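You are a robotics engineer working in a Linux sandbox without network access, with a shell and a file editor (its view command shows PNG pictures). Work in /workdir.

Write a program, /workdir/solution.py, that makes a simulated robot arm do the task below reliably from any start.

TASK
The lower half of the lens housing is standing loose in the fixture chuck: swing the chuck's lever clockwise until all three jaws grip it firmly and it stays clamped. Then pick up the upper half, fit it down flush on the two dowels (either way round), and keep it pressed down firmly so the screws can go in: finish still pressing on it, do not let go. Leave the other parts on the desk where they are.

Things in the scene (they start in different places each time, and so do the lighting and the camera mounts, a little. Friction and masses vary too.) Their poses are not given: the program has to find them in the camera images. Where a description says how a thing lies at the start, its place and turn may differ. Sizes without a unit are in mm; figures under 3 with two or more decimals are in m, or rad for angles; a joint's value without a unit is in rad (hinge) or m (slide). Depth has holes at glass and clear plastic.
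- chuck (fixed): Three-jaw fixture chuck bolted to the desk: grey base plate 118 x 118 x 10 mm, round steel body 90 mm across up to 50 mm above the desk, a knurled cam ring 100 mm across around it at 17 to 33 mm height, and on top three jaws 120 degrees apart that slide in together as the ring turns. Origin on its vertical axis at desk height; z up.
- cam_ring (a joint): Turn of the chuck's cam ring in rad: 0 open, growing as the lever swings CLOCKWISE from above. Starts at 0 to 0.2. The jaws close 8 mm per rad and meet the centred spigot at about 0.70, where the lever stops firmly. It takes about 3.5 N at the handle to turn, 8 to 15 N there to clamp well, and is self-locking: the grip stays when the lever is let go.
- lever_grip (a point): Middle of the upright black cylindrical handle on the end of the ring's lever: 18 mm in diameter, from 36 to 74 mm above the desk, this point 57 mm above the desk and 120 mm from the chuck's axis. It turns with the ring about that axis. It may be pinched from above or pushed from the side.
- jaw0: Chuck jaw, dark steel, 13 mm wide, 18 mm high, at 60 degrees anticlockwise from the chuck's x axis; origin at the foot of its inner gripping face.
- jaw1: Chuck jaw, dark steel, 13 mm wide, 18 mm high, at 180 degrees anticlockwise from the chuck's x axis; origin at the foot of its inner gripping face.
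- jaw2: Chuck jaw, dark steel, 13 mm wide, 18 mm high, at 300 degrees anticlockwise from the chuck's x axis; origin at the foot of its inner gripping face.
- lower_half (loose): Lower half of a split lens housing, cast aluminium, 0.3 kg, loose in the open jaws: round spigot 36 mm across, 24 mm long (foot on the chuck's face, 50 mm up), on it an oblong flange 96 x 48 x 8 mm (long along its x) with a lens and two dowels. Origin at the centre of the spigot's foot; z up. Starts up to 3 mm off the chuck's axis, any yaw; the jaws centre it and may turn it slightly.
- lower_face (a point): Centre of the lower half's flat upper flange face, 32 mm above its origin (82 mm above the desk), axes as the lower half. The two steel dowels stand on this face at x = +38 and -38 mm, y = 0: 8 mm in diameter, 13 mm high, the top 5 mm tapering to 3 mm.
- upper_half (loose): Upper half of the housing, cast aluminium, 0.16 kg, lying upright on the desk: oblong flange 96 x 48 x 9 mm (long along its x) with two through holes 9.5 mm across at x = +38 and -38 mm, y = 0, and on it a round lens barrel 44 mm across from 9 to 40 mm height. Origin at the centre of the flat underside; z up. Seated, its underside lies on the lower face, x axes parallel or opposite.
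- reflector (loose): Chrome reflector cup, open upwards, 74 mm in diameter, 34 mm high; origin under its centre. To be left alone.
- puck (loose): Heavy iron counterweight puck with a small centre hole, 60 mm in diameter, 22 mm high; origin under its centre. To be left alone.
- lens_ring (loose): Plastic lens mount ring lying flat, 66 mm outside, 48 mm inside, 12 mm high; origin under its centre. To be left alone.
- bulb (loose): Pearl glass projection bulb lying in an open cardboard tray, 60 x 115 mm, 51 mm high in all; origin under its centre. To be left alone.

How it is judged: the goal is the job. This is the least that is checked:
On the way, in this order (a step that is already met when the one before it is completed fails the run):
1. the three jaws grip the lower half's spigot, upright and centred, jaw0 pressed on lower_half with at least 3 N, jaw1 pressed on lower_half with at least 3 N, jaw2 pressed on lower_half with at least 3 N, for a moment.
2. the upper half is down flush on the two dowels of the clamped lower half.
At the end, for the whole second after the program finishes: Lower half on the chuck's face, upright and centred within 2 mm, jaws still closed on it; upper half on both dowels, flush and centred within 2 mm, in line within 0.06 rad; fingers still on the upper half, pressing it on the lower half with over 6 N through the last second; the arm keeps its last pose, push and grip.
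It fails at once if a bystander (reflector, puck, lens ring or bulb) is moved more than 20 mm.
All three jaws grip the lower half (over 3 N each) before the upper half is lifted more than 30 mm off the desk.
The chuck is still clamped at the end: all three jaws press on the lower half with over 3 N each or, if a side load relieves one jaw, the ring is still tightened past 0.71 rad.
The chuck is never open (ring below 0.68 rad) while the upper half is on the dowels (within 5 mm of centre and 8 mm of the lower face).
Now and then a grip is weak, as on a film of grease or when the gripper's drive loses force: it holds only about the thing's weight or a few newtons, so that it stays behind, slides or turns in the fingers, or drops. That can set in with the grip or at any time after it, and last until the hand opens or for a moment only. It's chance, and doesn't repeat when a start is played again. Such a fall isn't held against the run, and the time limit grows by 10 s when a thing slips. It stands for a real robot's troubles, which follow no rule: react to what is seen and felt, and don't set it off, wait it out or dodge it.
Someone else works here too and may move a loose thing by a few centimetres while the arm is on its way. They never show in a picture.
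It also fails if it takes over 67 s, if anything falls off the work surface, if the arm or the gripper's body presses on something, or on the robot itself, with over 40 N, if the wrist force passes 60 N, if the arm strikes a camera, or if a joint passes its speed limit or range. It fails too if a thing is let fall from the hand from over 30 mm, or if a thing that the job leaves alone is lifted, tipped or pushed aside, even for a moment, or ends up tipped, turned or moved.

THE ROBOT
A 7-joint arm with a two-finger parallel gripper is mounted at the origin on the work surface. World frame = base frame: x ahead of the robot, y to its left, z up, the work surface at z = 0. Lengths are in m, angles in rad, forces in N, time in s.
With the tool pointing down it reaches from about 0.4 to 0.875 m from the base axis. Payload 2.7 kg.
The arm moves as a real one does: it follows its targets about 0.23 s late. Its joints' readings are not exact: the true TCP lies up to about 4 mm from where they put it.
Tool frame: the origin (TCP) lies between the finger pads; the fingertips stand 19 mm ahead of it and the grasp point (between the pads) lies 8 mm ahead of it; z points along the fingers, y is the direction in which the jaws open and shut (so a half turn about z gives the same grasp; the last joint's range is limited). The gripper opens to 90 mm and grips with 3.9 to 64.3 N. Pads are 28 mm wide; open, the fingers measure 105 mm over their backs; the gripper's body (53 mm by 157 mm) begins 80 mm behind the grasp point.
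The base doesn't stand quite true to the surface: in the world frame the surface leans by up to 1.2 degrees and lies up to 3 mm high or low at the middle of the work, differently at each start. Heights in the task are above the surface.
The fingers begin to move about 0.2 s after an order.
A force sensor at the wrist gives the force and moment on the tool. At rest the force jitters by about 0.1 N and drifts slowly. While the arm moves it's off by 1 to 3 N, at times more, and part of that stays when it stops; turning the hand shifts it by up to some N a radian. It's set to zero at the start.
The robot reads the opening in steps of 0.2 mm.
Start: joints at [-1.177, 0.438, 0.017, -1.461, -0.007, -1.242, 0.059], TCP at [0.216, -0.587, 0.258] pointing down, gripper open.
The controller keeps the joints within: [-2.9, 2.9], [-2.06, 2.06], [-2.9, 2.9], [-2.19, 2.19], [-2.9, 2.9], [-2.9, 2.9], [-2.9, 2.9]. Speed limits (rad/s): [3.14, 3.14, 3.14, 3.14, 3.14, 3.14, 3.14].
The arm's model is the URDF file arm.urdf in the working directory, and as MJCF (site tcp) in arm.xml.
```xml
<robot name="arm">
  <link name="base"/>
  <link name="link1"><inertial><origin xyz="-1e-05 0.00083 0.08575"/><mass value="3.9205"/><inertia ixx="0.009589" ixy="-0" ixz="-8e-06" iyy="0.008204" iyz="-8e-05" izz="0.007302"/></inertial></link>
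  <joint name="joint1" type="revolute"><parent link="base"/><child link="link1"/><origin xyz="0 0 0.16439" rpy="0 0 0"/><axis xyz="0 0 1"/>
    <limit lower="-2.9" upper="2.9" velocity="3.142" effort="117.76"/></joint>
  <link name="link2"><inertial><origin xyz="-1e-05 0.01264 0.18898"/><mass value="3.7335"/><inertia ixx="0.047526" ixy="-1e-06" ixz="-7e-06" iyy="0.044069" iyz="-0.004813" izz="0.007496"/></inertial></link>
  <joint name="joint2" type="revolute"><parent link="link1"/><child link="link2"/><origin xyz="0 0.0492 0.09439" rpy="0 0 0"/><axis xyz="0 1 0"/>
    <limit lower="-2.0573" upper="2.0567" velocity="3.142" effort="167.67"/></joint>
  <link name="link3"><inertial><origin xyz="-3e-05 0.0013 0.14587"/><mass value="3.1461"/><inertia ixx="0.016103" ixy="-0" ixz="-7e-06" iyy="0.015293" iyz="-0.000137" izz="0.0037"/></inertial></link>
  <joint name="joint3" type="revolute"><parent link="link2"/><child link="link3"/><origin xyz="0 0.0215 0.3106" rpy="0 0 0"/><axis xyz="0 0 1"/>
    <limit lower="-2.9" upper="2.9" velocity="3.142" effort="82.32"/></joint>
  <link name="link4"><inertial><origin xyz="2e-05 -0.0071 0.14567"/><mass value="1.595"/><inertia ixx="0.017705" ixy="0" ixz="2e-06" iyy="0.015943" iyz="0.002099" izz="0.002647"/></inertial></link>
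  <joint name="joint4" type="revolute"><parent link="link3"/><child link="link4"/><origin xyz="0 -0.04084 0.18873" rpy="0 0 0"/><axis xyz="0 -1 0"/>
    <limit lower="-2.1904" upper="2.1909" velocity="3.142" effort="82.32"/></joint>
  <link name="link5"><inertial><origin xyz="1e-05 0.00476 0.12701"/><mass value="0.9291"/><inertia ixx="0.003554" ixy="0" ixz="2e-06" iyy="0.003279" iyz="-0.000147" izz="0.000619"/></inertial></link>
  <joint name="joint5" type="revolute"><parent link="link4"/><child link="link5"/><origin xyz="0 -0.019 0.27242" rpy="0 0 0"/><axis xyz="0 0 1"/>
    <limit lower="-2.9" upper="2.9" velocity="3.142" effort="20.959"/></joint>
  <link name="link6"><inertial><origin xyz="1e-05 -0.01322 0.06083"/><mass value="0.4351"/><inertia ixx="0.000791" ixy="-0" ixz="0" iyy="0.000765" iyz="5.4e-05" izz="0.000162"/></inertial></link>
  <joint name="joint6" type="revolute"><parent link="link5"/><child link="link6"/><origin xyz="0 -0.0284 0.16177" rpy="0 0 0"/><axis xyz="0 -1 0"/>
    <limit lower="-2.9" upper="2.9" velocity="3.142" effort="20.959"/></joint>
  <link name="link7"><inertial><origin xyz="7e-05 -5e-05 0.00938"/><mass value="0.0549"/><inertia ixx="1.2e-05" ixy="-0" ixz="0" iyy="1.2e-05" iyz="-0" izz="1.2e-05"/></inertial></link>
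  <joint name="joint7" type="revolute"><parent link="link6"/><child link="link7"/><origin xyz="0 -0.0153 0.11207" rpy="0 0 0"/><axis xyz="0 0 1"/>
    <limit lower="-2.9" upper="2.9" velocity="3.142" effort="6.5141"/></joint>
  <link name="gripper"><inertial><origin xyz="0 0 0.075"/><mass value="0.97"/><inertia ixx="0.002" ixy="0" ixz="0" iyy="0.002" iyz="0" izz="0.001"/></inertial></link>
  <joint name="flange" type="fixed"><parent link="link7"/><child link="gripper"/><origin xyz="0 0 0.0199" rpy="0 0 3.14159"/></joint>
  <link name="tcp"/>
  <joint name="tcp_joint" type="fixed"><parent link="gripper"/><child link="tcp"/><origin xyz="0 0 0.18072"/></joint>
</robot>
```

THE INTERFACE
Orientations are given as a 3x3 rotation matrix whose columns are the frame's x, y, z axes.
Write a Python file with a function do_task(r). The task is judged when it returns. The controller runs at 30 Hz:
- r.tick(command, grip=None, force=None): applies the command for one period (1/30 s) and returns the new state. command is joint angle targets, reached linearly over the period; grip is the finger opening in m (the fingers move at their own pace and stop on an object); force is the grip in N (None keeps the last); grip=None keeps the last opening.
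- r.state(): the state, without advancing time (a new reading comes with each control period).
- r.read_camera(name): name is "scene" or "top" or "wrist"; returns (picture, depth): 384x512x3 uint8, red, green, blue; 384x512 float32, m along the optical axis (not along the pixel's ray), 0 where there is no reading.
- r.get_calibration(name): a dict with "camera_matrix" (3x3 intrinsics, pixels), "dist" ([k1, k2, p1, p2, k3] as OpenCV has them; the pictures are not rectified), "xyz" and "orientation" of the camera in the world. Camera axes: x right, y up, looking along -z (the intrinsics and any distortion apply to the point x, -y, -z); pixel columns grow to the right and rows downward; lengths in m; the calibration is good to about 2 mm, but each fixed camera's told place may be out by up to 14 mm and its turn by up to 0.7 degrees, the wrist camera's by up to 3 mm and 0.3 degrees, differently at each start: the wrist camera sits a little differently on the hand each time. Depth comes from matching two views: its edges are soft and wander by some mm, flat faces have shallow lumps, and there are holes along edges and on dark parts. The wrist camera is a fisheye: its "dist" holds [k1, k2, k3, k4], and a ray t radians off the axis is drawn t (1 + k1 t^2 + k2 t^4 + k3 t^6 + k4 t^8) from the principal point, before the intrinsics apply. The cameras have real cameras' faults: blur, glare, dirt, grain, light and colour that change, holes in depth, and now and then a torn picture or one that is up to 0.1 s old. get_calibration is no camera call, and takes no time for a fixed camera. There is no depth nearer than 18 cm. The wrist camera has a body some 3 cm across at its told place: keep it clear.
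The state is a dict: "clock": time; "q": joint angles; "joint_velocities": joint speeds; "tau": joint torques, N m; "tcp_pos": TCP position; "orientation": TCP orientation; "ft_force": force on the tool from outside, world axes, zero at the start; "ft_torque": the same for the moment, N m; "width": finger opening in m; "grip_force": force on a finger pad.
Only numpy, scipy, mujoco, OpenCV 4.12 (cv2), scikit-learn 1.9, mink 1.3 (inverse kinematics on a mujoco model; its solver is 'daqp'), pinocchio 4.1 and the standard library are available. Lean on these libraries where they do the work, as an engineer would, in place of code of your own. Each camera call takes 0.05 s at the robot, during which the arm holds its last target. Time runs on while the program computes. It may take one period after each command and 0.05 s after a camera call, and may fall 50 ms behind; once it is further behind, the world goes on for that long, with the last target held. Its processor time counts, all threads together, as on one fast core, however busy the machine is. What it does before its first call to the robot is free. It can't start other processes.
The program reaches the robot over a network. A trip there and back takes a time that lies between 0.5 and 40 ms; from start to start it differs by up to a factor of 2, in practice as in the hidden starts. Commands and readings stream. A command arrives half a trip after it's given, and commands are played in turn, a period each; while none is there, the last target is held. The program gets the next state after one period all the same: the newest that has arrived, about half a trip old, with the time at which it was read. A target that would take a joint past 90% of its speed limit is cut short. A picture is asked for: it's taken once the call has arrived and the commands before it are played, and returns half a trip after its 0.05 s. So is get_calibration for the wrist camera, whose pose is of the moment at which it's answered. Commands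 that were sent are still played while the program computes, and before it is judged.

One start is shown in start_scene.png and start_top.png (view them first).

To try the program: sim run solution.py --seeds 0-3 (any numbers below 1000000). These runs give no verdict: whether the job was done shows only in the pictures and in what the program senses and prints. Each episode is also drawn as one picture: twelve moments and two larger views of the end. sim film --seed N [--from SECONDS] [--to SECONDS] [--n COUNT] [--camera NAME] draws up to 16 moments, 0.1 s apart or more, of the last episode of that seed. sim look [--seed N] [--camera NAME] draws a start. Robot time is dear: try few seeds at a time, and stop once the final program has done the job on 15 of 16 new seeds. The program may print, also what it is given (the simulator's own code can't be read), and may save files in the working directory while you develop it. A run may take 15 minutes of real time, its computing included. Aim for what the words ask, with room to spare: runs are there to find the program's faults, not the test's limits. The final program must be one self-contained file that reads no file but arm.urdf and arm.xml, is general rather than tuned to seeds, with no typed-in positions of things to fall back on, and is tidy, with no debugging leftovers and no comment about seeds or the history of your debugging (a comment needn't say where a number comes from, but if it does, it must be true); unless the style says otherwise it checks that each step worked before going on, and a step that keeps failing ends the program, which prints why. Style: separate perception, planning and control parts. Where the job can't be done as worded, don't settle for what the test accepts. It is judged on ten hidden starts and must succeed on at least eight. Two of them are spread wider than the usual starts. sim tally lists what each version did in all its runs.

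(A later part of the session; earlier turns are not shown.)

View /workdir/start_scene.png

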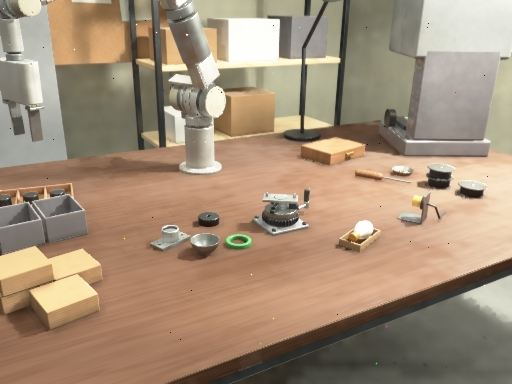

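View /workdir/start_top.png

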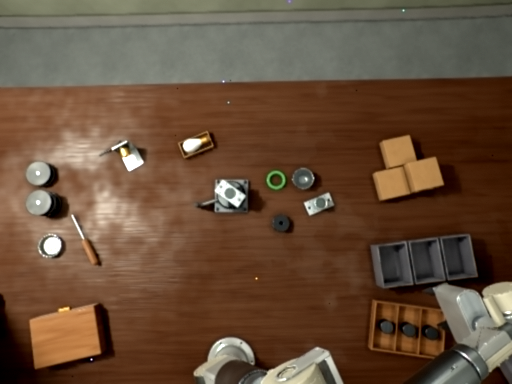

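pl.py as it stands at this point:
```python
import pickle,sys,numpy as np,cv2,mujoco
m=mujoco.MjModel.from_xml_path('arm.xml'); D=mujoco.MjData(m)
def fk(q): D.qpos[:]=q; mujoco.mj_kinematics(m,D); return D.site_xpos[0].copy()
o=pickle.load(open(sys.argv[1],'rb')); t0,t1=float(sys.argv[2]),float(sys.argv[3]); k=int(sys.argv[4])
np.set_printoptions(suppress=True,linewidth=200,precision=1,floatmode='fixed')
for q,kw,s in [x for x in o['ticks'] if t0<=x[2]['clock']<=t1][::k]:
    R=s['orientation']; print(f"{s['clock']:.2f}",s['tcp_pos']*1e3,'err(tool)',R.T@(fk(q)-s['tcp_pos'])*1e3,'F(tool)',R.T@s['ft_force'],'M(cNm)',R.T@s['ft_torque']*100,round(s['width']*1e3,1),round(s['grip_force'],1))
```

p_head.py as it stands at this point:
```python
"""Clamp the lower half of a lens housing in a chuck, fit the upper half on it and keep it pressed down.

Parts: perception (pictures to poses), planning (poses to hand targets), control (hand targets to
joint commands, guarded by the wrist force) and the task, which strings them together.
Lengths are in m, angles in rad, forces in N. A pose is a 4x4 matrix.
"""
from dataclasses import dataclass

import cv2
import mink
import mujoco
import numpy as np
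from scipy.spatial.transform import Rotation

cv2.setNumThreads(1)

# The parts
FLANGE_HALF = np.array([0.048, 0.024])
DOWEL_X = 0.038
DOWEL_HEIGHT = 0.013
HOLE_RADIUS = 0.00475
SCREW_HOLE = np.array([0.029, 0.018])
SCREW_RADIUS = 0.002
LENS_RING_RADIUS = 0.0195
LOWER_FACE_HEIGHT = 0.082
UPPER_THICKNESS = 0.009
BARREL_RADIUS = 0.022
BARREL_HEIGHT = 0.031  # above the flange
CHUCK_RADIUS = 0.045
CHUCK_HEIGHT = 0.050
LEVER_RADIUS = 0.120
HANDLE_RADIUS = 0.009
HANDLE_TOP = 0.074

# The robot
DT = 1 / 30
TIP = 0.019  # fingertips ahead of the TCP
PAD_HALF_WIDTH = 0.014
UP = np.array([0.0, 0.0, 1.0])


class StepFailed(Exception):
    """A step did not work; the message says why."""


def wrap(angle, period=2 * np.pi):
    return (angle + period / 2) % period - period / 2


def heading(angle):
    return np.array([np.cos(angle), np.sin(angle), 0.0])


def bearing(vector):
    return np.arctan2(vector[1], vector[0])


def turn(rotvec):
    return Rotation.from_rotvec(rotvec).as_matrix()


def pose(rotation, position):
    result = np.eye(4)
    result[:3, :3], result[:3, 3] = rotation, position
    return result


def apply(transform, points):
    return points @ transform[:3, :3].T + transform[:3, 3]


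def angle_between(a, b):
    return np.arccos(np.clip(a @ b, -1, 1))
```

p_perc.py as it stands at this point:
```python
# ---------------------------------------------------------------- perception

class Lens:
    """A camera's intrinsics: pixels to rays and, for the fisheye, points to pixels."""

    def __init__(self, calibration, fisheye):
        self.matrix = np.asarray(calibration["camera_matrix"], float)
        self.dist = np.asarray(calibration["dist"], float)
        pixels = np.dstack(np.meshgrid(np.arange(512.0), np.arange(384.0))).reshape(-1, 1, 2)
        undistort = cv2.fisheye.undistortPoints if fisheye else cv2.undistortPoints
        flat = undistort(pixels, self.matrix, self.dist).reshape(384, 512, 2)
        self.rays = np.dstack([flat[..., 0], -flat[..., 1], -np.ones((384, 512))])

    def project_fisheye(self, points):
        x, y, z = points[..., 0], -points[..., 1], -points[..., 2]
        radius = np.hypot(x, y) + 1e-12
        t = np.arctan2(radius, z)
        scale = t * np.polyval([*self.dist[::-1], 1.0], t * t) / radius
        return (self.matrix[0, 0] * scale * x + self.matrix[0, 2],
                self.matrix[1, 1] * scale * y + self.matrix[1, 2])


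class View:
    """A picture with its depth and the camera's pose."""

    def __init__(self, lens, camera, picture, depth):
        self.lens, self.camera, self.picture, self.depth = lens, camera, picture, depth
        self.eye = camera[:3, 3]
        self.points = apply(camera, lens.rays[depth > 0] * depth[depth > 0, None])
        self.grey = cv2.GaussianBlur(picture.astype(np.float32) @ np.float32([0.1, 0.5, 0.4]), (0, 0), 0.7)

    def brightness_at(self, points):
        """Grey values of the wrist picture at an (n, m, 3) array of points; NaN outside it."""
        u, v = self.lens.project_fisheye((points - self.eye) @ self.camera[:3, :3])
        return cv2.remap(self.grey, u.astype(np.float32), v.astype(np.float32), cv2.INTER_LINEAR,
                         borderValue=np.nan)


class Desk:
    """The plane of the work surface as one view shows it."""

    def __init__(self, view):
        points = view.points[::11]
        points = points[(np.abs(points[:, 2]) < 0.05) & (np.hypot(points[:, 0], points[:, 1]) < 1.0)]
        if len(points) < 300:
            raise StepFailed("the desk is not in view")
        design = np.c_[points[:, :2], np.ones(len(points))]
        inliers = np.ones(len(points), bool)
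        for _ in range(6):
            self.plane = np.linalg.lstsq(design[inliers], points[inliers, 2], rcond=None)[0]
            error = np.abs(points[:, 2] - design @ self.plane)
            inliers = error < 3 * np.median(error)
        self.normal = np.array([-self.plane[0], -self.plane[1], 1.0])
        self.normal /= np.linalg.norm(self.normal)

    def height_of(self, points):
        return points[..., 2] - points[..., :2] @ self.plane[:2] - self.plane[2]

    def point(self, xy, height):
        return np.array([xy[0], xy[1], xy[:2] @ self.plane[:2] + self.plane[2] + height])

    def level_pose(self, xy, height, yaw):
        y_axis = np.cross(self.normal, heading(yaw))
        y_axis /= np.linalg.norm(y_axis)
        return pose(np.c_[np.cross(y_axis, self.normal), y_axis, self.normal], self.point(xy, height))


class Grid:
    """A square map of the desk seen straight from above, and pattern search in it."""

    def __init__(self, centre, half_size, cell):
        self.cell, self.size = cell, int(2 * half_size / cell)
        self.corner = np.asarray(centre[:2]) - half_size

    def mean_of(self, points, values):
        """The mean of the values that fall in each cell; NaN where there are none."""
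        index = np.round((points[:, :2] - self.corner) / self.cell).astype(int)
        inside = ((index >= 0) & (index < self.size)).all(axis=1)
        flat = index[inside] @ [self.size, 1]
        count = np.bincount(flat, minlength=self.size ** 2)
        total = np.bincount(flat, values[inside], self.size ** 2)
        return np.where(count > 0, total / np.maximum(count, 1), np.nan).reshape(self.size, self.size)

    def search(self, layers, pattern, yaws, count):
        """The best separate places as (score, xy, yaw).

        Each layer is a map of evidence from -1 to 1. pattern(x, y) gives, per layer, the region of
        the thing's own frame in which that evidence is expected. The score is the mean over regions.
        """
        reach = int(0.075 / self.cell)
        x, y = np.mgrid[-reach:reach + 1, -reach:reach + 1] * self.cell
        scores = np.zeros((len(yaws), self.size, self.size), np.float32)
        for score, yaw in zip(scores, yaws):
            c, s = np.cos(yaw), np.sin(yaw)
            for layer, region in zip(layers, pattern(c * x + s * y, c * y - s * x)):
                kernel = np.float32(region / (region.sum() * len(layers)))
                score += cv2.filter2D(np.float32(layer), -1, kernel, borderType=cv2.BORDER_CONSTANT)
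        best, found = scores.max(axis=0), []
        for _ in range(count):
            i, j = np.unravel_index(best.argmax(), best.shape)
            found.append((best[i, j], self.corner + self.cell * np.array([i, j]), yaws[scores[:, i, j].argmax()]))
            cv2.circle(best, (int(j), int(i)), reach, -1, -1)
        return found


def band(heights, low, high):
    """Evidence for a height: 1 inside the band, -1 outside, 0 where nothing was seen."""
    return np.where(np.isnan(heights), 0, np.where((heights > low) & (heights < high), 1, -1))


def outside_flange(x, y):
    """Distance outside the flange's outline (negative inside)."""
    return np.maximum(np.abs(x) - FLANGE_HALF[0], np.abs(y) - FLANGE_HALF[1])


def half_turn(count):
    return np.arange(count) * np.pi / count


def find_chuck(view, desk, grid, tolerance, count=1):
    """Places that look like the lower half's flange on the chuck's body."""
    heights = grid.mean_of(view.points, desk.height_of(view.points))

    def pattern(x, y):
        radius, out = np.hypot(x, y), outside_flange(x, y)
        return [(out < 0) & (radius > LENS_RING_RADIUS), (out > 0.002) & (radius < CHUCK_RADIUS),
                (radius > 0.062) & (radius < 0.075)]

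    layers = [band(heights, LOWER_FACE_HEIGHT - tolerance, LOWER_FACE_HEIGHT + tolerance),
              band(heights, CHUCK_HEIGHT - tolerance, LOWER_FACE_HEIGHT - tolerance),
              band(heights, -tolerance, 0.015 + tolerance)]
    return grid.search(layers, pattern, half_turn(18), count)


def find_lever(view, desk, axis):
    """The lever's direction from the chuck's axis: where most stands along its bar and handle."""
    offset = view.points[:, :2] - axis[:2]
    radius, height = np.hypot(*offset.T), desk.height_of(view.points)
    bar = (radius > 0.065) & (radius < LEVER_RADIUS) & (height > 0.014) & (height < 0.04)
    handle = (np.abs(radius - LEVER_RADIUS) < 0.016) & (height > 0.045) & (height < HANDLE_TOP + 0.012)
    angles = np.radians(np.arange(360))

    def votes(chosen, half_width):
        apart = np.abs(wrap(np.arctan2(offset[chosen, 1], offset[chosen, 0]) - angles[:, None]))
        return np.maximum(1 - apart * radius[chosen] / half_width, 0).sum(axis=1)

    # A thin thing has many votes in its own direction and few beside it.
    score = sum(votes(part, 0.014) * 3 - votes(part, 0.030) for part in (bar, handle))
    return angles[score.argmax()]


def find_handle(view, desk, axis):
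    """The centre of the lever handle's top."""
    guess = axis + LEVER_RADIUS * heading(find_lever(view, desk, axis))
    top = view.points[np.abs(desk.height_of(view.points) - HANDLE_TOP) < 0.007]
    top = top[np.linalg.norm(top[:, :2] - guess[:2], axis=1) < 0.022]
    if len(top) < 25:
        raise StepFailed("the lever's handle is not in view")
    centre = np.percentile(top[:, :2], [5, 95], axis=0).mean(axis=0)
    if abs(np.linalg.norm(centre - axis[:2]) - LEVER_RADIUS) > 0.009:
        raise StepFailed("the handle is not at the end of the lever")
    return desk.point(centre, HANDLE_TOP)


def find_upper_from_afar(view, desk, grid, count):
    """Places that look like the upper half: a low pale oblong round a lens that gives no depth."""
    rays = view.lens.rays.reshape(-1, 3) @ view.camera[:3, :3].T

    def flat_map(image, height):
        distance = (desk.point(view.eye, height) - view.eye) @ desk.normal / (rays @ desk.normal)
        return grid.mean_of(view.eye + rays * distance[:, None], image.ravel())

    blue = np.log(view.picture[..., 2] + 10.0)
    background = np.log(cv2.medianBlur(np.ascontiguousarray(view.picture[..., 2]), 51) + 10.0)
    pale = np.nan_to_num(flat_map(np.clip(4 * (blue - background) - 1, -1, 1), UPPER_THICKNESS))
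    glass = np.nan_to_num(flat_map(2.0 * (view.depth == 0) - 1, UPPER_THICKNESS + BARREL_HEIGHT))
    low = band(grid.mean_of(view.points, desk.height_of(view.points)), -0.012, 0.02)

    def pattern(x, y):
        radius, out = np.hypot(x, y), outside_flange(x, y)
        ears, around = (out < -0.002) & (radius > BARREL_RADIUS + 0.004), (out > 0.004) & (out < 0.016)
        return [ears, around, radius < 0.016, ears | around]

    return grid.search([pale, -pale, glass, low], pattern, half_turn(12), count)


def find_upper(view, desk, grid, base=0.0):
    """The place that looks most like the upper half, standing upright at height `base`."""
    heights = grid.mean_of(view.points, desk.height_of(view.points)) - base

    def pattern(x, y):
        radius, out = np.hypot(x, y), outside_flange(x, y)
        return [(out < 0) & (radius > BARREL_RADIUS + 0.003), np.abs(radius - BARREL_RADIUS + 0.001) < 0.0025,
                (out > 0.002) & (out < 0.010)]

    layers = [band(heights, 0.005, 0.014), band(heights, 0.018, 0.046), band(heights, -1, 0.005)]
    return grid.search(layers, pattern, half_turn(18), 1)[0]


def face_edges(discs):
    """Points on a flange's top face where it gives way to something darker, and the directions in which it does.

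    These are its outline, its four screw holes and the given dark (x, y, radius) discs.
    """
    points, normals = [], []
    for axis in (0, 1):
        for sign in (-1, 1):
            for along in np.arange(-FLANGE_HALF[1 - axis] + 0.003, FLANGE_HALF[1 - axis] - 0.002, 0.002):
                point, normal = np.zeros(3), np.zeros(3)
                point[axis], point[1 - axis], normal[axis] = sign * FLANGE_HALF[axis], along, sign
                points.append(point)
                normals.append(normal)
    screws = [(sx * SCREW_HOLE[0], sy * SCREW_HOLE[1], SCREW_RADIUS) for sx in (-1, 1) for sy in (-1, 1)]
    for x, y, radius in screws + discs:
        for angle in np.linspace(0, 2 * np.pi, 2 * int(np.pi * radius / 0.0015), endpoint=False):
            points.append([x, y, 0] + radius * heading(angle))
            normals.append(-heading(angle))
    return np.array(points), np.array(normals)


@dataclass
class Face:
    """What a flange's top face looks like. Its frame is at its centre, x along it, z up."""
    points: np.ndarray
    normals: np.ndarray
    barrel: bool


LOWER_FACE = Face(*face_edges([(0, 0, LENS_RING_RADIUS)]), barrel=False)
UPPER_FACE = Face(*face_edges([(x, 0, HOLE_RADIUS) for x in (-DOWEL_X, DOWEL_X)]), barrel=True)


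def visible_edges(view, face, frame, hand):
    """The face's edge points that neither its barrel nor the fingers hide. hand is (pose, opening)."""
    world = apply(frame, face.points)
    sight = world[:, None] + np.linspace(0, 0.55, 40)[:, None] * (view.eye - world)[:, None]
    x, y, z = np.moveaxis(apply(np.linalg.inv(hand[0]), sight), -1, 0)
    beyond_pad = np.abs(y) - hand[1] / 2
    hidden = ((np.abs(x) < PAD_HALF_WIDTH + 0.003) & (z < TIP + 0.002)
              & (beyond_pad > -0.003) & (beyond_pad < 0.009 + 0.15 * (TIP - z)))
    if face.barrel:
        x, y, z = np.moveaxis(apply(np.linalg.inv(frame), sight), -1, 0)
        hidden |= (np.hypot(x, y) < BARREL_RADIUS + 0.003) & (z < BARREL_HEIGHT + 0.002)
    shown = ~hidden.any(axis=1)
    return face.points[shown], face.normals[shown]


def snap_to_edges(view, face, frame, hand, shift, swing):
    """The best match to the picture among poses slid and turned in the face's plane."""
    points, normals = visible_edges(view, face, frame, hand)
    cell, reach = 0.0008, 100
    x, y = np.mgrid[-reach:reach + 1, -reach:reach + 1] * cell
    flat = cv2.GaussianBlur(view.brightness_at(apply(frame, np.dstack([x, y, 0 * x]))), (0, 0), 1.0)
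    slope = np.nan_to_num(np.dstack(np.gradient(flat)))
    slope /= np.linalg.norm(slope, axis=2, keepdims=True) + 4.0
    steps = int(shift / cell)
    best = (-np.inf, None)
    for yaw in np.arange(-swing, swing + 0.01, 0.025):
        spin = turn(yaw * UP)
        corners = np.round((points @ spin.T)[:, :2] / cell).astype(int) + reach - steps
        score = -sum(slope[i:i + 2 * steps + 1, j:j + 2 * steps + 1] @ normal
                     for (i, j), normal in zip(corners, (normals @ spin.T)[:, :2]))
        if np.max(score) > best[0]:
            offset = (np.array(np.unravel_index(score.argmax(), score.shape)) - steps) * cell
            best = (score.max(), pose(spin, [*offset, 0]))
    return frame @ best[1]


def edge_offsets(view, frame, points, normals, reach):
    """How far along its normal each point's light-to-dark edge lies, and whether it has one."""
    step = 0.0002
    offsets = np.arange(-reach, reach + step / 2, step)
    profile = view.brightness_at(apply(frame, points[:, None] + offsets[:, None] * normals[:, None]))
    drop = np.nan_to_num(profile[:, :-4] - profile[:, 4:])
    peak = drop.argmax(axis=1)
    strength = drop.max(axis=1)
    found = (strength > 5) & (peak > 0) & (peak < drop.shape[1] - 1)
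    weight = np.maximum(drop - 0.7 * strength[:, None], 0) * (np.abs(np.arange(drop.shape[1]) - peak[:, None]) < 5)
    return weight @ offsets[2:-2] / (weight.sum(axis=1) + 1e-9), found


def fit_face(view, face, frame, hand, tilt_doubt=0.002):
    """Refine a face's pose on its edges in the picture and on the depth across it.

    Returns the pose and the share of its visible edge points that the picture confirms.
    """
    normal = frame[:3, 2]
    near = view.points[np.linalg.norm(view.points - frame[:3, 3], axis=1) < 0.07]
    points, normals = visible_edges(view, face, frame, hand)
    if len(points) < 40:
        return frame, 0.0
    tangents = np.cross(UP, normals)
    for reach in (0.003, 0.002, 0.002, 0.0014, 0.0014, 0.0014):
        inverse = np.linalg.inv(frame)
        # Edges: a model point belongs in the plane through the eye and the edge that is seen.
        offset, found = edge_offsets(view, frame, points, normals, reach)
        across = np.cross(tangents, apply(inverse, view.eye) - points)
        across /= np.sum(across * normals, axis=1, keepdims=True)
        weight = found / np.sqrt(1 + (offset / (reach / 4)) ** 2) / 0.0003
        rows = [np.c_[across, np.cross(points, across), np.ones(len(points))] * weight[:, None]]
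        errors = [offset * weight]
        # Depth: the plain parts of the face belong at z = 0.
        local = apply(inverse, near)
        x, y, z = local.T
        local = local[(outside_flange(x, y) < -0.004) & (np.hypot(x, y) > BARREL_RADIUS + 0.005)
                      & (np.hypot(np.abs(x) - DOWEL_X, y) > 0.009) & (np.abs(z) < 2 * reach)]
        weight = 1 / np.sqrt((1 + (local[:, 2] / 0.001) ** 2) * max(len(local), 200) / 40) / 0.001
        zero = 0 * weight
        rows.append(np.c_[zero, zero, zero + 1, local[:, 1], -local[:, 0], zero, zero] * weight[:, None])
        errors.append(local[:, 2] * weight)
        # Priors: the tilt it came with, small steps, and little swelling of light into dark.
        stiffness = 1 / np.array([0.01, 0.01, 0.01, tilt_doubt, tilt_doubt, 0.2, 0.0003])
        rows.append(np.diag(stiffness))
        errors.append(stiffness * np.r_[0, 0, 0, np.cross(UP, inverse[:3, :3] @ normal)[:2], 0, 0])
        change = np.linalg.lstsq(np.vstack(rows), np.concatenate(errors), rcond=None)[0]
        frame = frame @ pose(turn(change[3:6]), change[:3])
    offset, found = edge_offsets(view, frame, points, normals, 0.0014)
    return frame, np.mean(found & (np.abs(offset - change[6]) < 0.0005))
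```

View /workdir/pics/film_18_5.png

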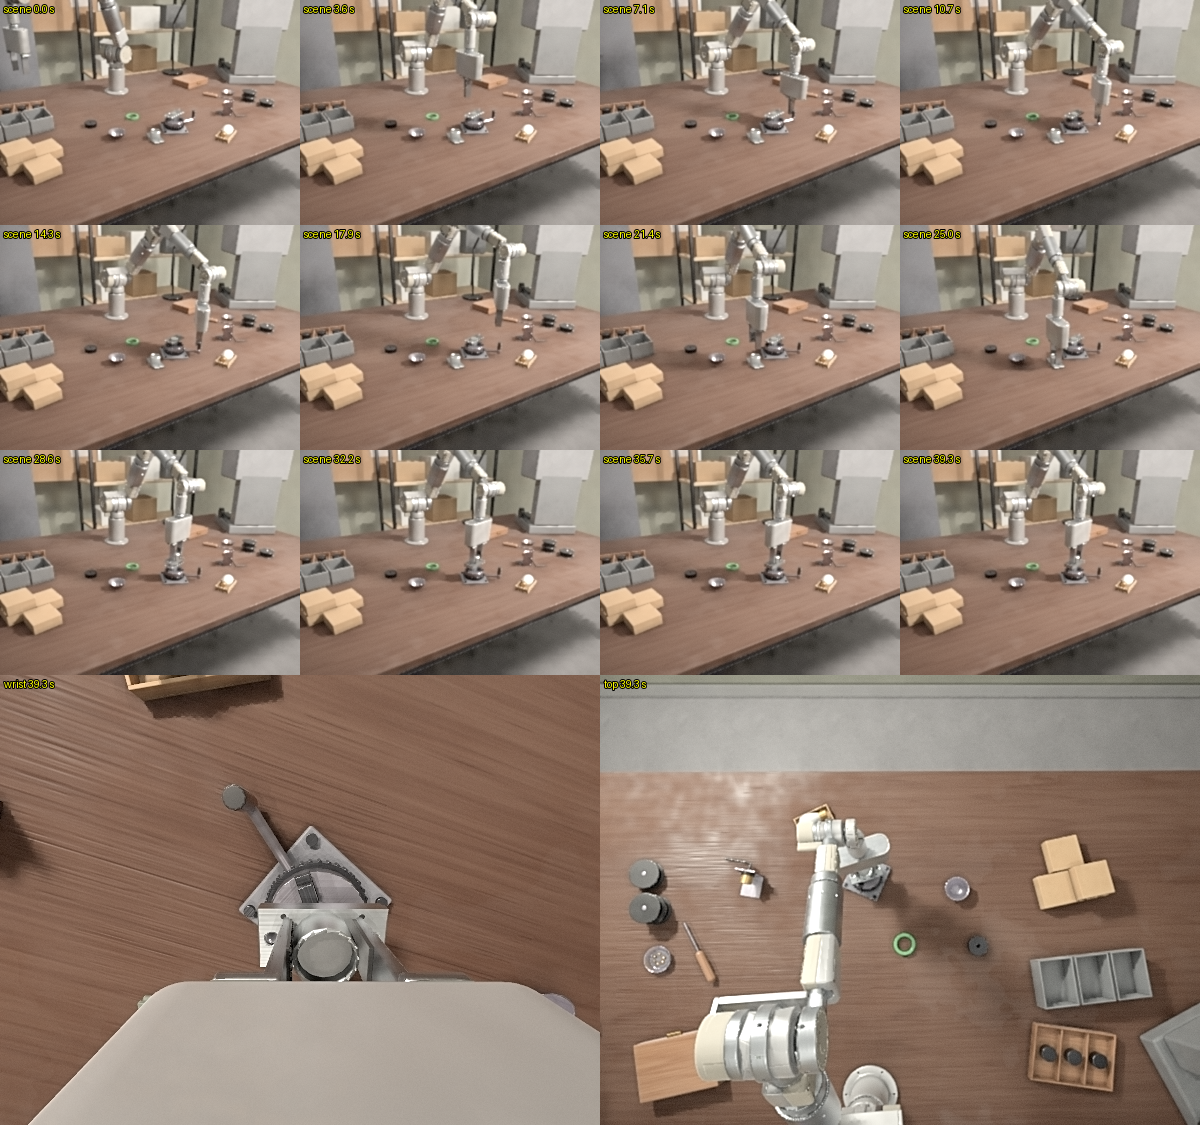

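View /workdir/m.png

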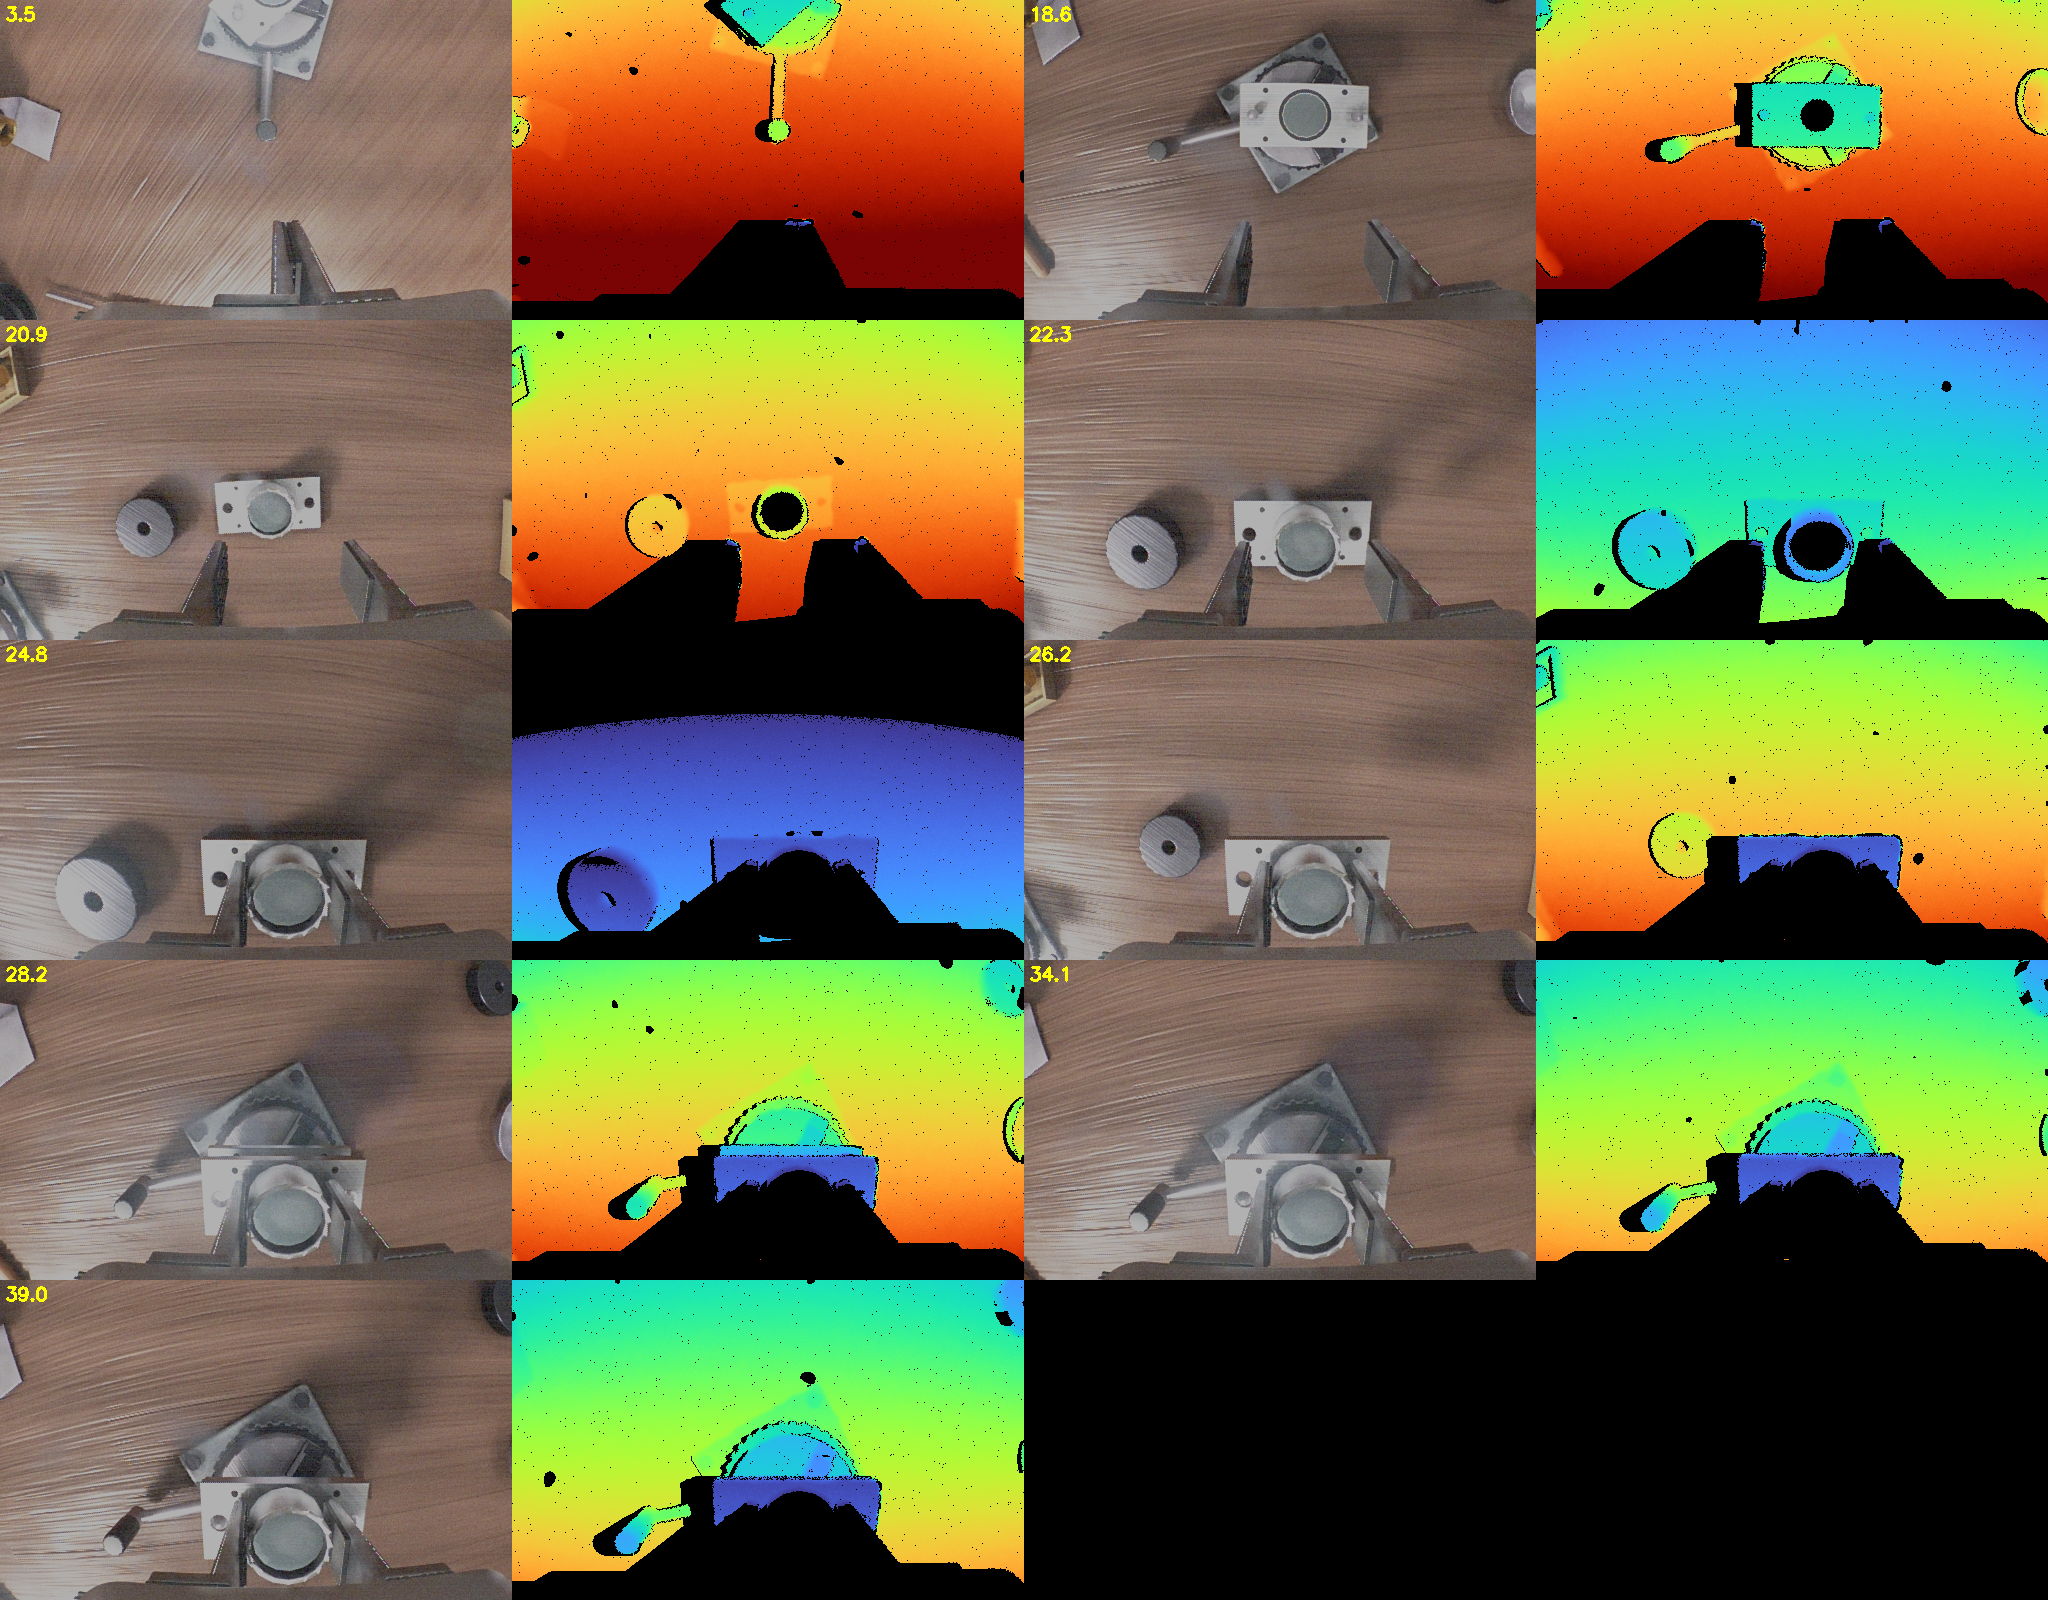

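```bash
cd /workdir; cat > t3.py <<'E'
import pickle,glob,time
exec(open('p_head.py').read()+open('p_perc.py').read())
I=[]
def circ(v,T,c,r,reach=.0015):
    a=np.linspace(0,2*np.pi,60,endpoint=False); n=-np.c_[np.cos(a),np.sin(a),0*a]; p=np.array(c)-r*n
    o,f=edge_offsets(v,T,p,n,reach); A=np.c_[n[:,:2],-np.ones(60)][f]; x=np.linalg.lstsq(A,o[f],rcond=None)[0]
    return np.round([(c[0]+x[0])*1e3,(c[1]+x[1])*1e3,(r+x[2])*1e3,f.mean()],2)
for f in sorted(glob.glob('d/r_*')):
  o=pickle.load(open(f,'rb')); L=Lens(o['wrist'],True)
  for k,(n,c,(im,d),s) in enumerate(o['imgs']):
    if k not in (2,3,4): continue
    v=View(L,pose(c['orientation'],c['xyz']),im,d); dk=Desk(v); g=Grid(s['tcp_pos'],.15,.002); hand=(pose(s['orientation'],s['tcp_pos']),s['width'])
    if k==2: sc,xy,yaw=find_chuck(v,dk,g,.006)[0]; F=Face(*face_edges([]),False); h=.082
    else: sc,xy,yaw=find_upper(v,dk,g); F=UPPER_FACE; h=.009
    T=snap_to_edges(v,F,dk.level_pose(xy,h,yaw),hand,.005,.15); T,q=fit_face(v,F,T,hand)
    print(k,round(dk.height_of(T[:3,3])*1e3,1),q)
    print('  screws',[circ(v,T,[a*.029,b*.018,0],.002) for a,b in((1,1),(-1,-1))])
    if k==2: print('  ring',circ(v,T,[0,0,0],.019))
    else: print('  rim',circ(v,T,[0,0,.031],.019,.0025),'hole',circ(v,T,[.038,0,0],.00475))
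    x,y=np.mgrid[-200:200,-200:200]*.00015; I.append(np.nan_to_num(v.brightness_at(apply(T,np.dstack([x,y,0*x+(k>2)*.031])))).astype('u1'))
cv2.imwrite('m.png',np.vstack([np.hstack(I[:3]),np.hstack(I[3:])]))
E
python t3.py
```

View /workdir/m.png

```text
2 81.0 0.9285714285714286
  screws [array([29.02, 18.11,  2.05,  1.  ]), array([-29.03, -17.93,   2.11,   1.  ])]
  ring [-0.02  0.11 19.26  1.  ]
3 8.8 0.9595375722543352
  screws [array([28.85, 18.06,  1.8 ,  1.  ]), array([-28.99, -17.87,   1.88,   1.  ])]
  rim [-0.08 -0.61 18.83  1.  ] hole [37.85 -0.21  4.88  1.  ]
4 8.8 0.983739837398374
  screws [array([28.91, 18.15,  1.86,  1.  ]), array([-28.95, -17.72,   1.91,   1.  ])]
  rim [ 0.09 -0.75 18.88  0.98] hole [37.9   0.08  4.96  0.78]
2 81.6 0.9583333333333334
  screws [array([28.92, 17.91,  1.78,  1.  ]), array([-29.25, -18.07,   2.02,   1.  ])]
  ring [-0.16 -0.08 19.25  1.  ]
3 9.7 0.8857142857142857
  screws [array([28.71, 17.86,  1.47,  0.75]), array([-29.24, -17.99,   1.82,   1.  ])]
  rim [ 0.2  -0.29 18.56  1.  ] hole [38.02  0.06  4.64  1.  ]
4 9.6 0.952755905511811
  screws [array([28.62, 18.1 ,  1.71,  1.  ]), array([-29.21, -17.96,   1.96,   1.  ])]
  rim [ 0.3  -0.17 18.66  0.9 ] hole [38.05  0.13  4.81  1.  ]
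```

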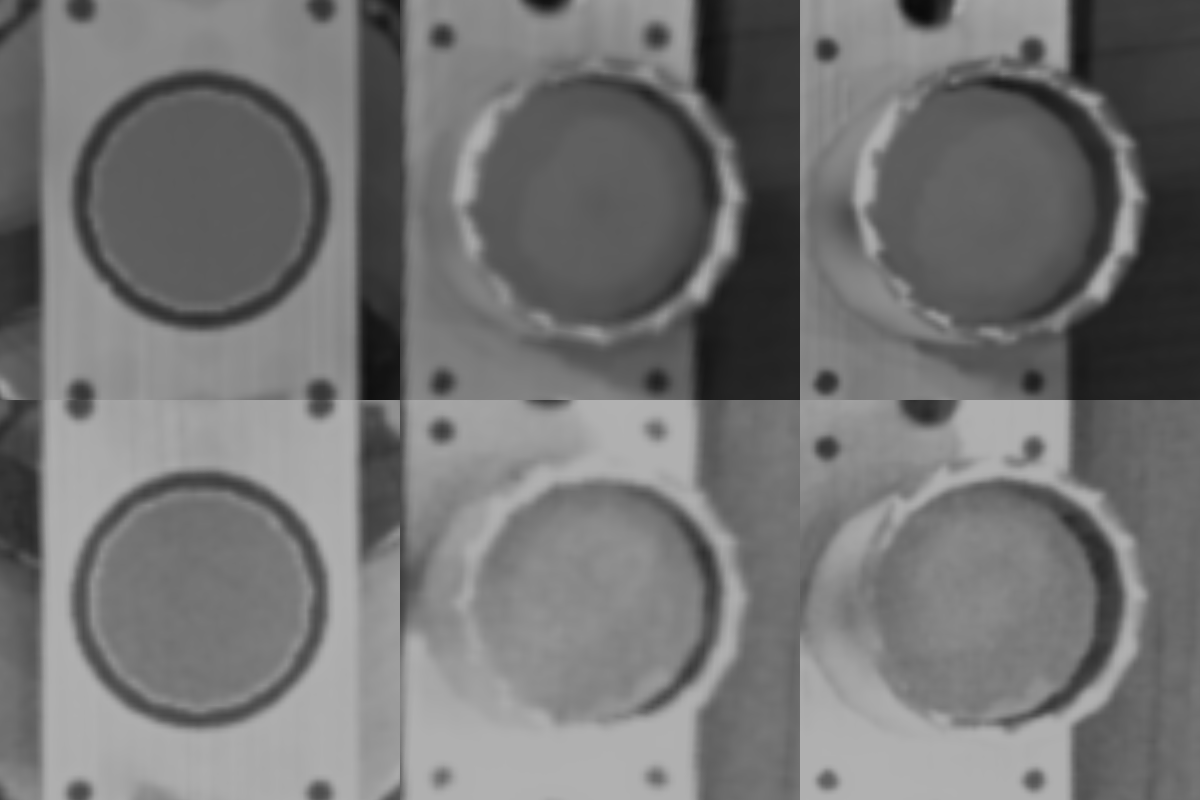

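```bash
cd /workdir; python - <<'E'
import pickle,numpy as np
o=pickle.load(open('d/r_21733_7004.pkl','rb'))
for n,c,_,s in o['imgs'][1:]: print((s['orientation'].T@(c['xyz']-s['tcp_pos'])*1e3).round(2), abs(s['joint_velocities']).max().round(4))
E
python pl.py d/r_21733_7004.pkl 5.8 7.3 2
python - <<'E'
import re
s=open('/workdir/p_head.py').read()
s=s.replace("LENS_RING_RADIUS = 0.0195","LENS_RING_RADIUS = 0.0192  # the dark ring round the lower half's lens")
s=s.replace("BARREL_HEIGHT = 0.031  # above the flange\n","BARREL_HEIGHT = 0.031  # above the flange\nBORE_RADIUS = 0.0188  # inside the barrel's rim\n")
s=s.replace("UP = np","""JOINT_STEP = 0.75 * 3.14 * DT  # the most a joint is asked to turn in a period
UP = np""")
s=s.replace('''UP = np.array([0.0, 0.0, 1.0])
''','''UP = np.array([0.0, 0.0, 1.0])
HALF_TURN_X = np.diag([1.0, -1.0, -1.0, 1.0])

# The way the job is done
CLAMP_FORCE = 12.5
PRESS_FORCE = 18.0
GRIP_FORCE = 50.0
EASED_GRIP_FORCE = 4.0
OPENING = 0.066
TIP_GAP = 0.005  # fingertips above the flange when the barrel is gripped
CARRY_GAP = 0.016  # carried part above the dowels' tips
CLEAR_HEIGHT = 0.13  # fingertips above the desk when the empty hand travels
GOOD_FIT = 0.55  # share of a face's edges that a picture must confirm
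''')
open('/workdir/p_head.py','w').write(s)
s=open('/workdir/p_perc.py').read()
s=s.replace("given dark (x, y, radius) discs","given dark (x, y, z, radius) discs")
s=s.replace("sy * SCREW_HOLE[1], SCREW_RADIUS)","sy * SCREW_HOLE[1], 0, SCREW_RADIUS)").replace("for x, y, radius in screws","for x, y, z, radius in screws").replace("[x, y, 0] + radius","[x, y, z] + radius")
s=s.replace("[(0, 0, LENS_RING_RADIUS)]","[(0, 0, 0, LENS_RING_RADIUS)]")
s=s.replace("UPPER_FACE = Face(*face_edges([(x, 0, HOLE_RADIUS) for x in (-DOWEL_X, DOWEL_X)]), barrel=True)","""UPPER_FACE = Face(*face_edges([(-DOWEL_X, 0, 0, HOLE_RADIUS), (DOWEL_X, 0, 0, HOLE_RADIUS),
                               (0, 0, BARREL_HEIGHT - 0.001, BORE_RADIUS)]), barrel=True)""")
s=s.replace("hidden |= (np.hypot(x, y) < BARREL_RADIUS + 0.003) & (z < BARREL_HEIGHT + 0.002)","hidden |= (np.hypot(x, y) < BARREL_RADIUS + 0.003) & (z < BARREL_HEIGHT + 0.002) & (face.points[:, 2:] == 0)")
s=s.replace("""    cell, reach = 0.0008, 100
""","""    points, normals = points[points[:, 2] == 0], normals[points[:, 2] == 0]
    cell, reach = 0.0008, 100
""")
s=s.replace("        score = -sum(slope[i:i + 2 * steps + 1, j:j + 2 * steps + 1] @ normal\n                     for (i, j), normal in zip(corners, (normals @ spin.T)[:, :2]))\n        if np.max(score)",
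"        score = np.zeros((2 * steps + 1, 2 * steps + 1))\n        for (i, j), normal in zip(corners, (normals @ spin.T)[:, :2]):\n            score -= slope[i:i + 2 * steps + 1, j:j + 2 * steps + 1] @ normal\n        if score.max()")
s+='''def locate_lower(view, desk, near, hand):
    """The pose of the lower half's face."""
    score, xy, yaw = find_chuck(view, desk, Grid(near, 0.12, 0.002), 0.006)[0]
    frame = snap_to_edges(view, LOWER_FACE, desk.level_pose(xy, LOWER_FACE_HEIGHT, yaw), hand, 0.005, 0.2)
    frame, quality = fit_face(view, LOWER_FACE, frame, hand)
    DBG('lower',score,quality,frame[:3,3]*1e3,desk.height_of(frame[:3,3])*1e3)
    if score < 0.4 or quality < GOOD_FIT:
        raise StepFailed("the lower half is not recognised in the chuck")
    return frame


def locate_upper(view, desk, near, hand):
    """The pose of the upper half's flange face."""
    score, xy, yaw = find_upper(view, desk, Grid(near, 0.16, 0.002))
    frame = snap_to_edges(view, UPPER_FACE, desk.level_pose(xy, UPPER_THICKNESS, yaw), hand, 0.005, 0.2)
    frame, quality = fit_face(view, UPPER_FACE, frame, hand)
    DBG('upper',score,quality,frame[:3,3]*1e3,desk.height_of(frame[:3,3])*1e3)
    if quality < GOOD_FIT:
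        raise StepFailed("the upper half is not recognised")
    return frame


def locate_held(view, expected, hand):
    """The pose of the upper half's flange face between the fingers, where it may have slid or turned."""
    for slid in (0, 0.006, 0.012, 0.018, 0.024):
        start = snap_to_edges(view, UPPER_FACE, expected @ pose(np.eye(3), -slid * UP), hand, 0.008, 0.4)
        frame, quality = fit_face(view, UPPER_FACE, start, hand, tilt_doubt=0.1)
        DBG('held',slid,quality,angle_between(frame[:3, 2], expected[:3, 2]),apply(np.linalg.inv(hand[0]),frame[:3,3])*1e3)
        if quality < GOOD_FIT:
            continue
        if angle_between(frame[:3, 2], expected[:3, 2]) < 0.045:  # too little to tell from no tilt at all
            level = turn(np.cross(frame[:3, 2], expected[:3, 2])) @ frame[:3, :3]
            frame, _ = fit_face(view, UPPER_FACE, pose(level, frame[:3, 3]), hand)
        return frame
    raise StepFailed("the upper half is not seen between the fingers")


class Cameras:
    """Takes views with the top and the wrist camera."""

    def __init__(self, robot):
        self.robot = robot
        top, wrist, state = robot.get_calibration("top"), robot.get_calibration("wrist"), robot.state()
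        self.top_lens, self.wrist_lens = Lens(top, fisheye=False), Lens(wrist, fisheye=True)
        self.top_pose = pose(top["orientation"], top["xyz"])
        self.mount = (np.linalg.inv(pose(state["orientation"], state["tcp_pos"]))
                      @ pose(wrist["orientation"], wrist["xyz"]))

    def top(self):
        return View(self.top_lens, self.top_pose, *self.robot.read_camera("top"))

    def wrist(self, hand_pose):
        return View(self.wrist_lens, hand_pose @ self.mount, *self.robot.read_camera("wrist"))


'''
open('/workdir/p_perc.py','w').write(s)
E
```

```text
[  78.17  -17.36 -158.75] 0.0031
[  78.65  -17.73 -158.78] 0.0068
[  78.36  -17.57 -159.38] 0.0149
[  78.25  -17.21 -158.97] 0.003
[  78.3   -17.27 -158.7 ] 0.0012
[  78.29  -17.34 -158.19] 0.0039
[  78.38  -16.8  -159.07] 0.0104
[  78.31  -17.27 -158.71] 0.0015
[  78.3   -17.27 -158.7 ] 0.0007
5.80 [614.4 122.4  72.1] err(tool) [0.4 0.3 2.0] F(tool) [-0.8  0.1 -0.2] M(cNm) [ 0.0 -6.3 -2.4] 0.5 0.0
5.87 [614.7 122.5  71.4] err(tool) [ 0.3 -0.0  1.3] F(tool) [-0.8  0.0 -0.2] M(cNm) [ 1.1 -4.5 -2.5] 0.5 0.0
5.93 [614.8 122.6  71.1] err(tool) [ 0.2 -0.2  1.0] F(tool) [-0.7 -0.1 -0.2] M(cNm) [ 1.0 -3.6 -2.8] 0.5 0.0
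6.00 [614.8 122.7  70.9] err(tool) [ 0.2 -0.2  0.8] F(tool) [-0.8 -0.0 -0.1] M(cNm) [ 0.1 -4.8 -2.7] 0.5 0.0
6.07 [614.8 122.7  70.7] err(tool) [ 0.2 -0.2  0.6] F(tool) [-0.9 -0.1  0.0] M(cNm) [ 0.7 -6.1 -1.4] 0.5 0.0
6.13 [614.8 122.7  70.6] err(tool) [ 0.1 -0.2  0.5] F(tool) [-0.7  0.1 -0.1] M(cNm) [-0.7 -5.4 -2.0] 0.5 0.0
6.20 [614.7 122.7  70.4] err(tool) [ 0.1 -0.2  0.4] F(tool) [-0.7 -0.2  0.1] M(cNm) [-1.1 -4.7 -2.1] 0.5 0.0
6.27 [614.7 122.7  70.3] err(tool) [ 0.1 -0.1  0.3] F(tool) [-0.5  0.2  0.0] M(cNm) [ 0.9 -3.2 -1.7] 0.5 0.0
6.33 [614.7 122.8  70.2] err(tool) [0.0 0.1 0.2] F(tool) [-0.8  0.0 -0.0] M(cNm) [-2.0 -4.9 -1.6] 0.5 0.0
6.40 [614.6 123.0  70.2] err(tool) [-0.1  0.6  0.1] F(tool) [-0.7  0.1  0.0] M(cNm) [-1.5 -5.6 -3.2] 0.5 0.0
6.47 [614.6 123.0  70.1] err(tool) [-0.1  1.5  0.0] F(tool) [-0.9  0.1  0.0] M(cNm) [ 0.8 -5.2 -2.1] 0.5 0.0
6.53 [614.5 122.9  69.9] err(tool) [-0.2  2.7 -0.2] F(tool) [-0.6  0.2  0.1] M(cNm) [ 0.4 -5.4 -4.0] 0.5 0.0
6.60 [614.4 122.9  69.6] err(tool) [-0.2  4.5 -0.5] F(tool) [-0.6  0.1  0.1] M(cNm) [-0.8 -4.2 -2.6] 0.5 0.0
6.67 [614.2 122.9  68.9] err(tool) [-0.3  6.9 -1.1] F(tool) [-0.6  0.6 -0.2] M(cNm) [ 0.0 -4.7 -2.8] 0.5 0.0
6.73 [614.2 122.9  68.1] err(tool) [-0.3  9.5 -2.0] F(tool) [-0.9 -0.7 -0.0] M(cNm) [ 3.0 -5.0 -3.3] 0.5 0.0
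6.80 [616.0 123.3  68.0] err(tool) [-0.3 10.6 -2.1] F(tool) [-0.8 -0.2  0.4] M(cNm) [-3.2 -6.3 -2.9] 0.5 0.0
6.87 [618.3 123.9  68.5] err(tool) [-0.5 11.5 -1.5] F(tool) [-0.1  0.1  0.7] M(cNm) [ 1.1 -4.1 -1.9] 0.5 0.0
6.93 [621.1 124.6  69.1] err(tool) [-0.6 12.3 -1.0] F(tool) [-0.6  0.0  0.5] M(cNm) [ 0.5 -3.7 -2.0] 0.5 0.0
7.00 [624.0 125.3  69.3] err(tool) [-0.9 13.2 -0.7] F(tool) [-0.6  0.5  0.1] M(cNm) [-1.3 -3.7 -2.2] 0.5 0.0
7.07 [626.9 126.1  69.4] err(tool) [-1.2 14.1 -0.7] F(tool) [-0.8 -0.3  0.0] M(cNm) [-0.4 -4.1 -0.7] 0.5 0.0
7.13 [629.5 126.7  69.2] err(tool) [-1.5 15.5 -0.8] F(tool) [-1.0 -5.0 -1.5] M(cNm) [77.4 -3.5 -4.4] 0.5 2.0
7.20 [631.9 127.3  69.2] err(tool) [-1.8 17.0 -0.9] F(tool) [-1.8 -4.7 -4.0] M(cNm) [ 76.2 -40.1  -1.6] 0.5 2.1
7.27 [635.3 128.1  69.0] err(tool) [-2.2 17.5 -1.1] F(tool) [-4.3 -3.3 -2.2] M(cNm) [ 74.1 -67.5   0.0] 0.5 2.0
```

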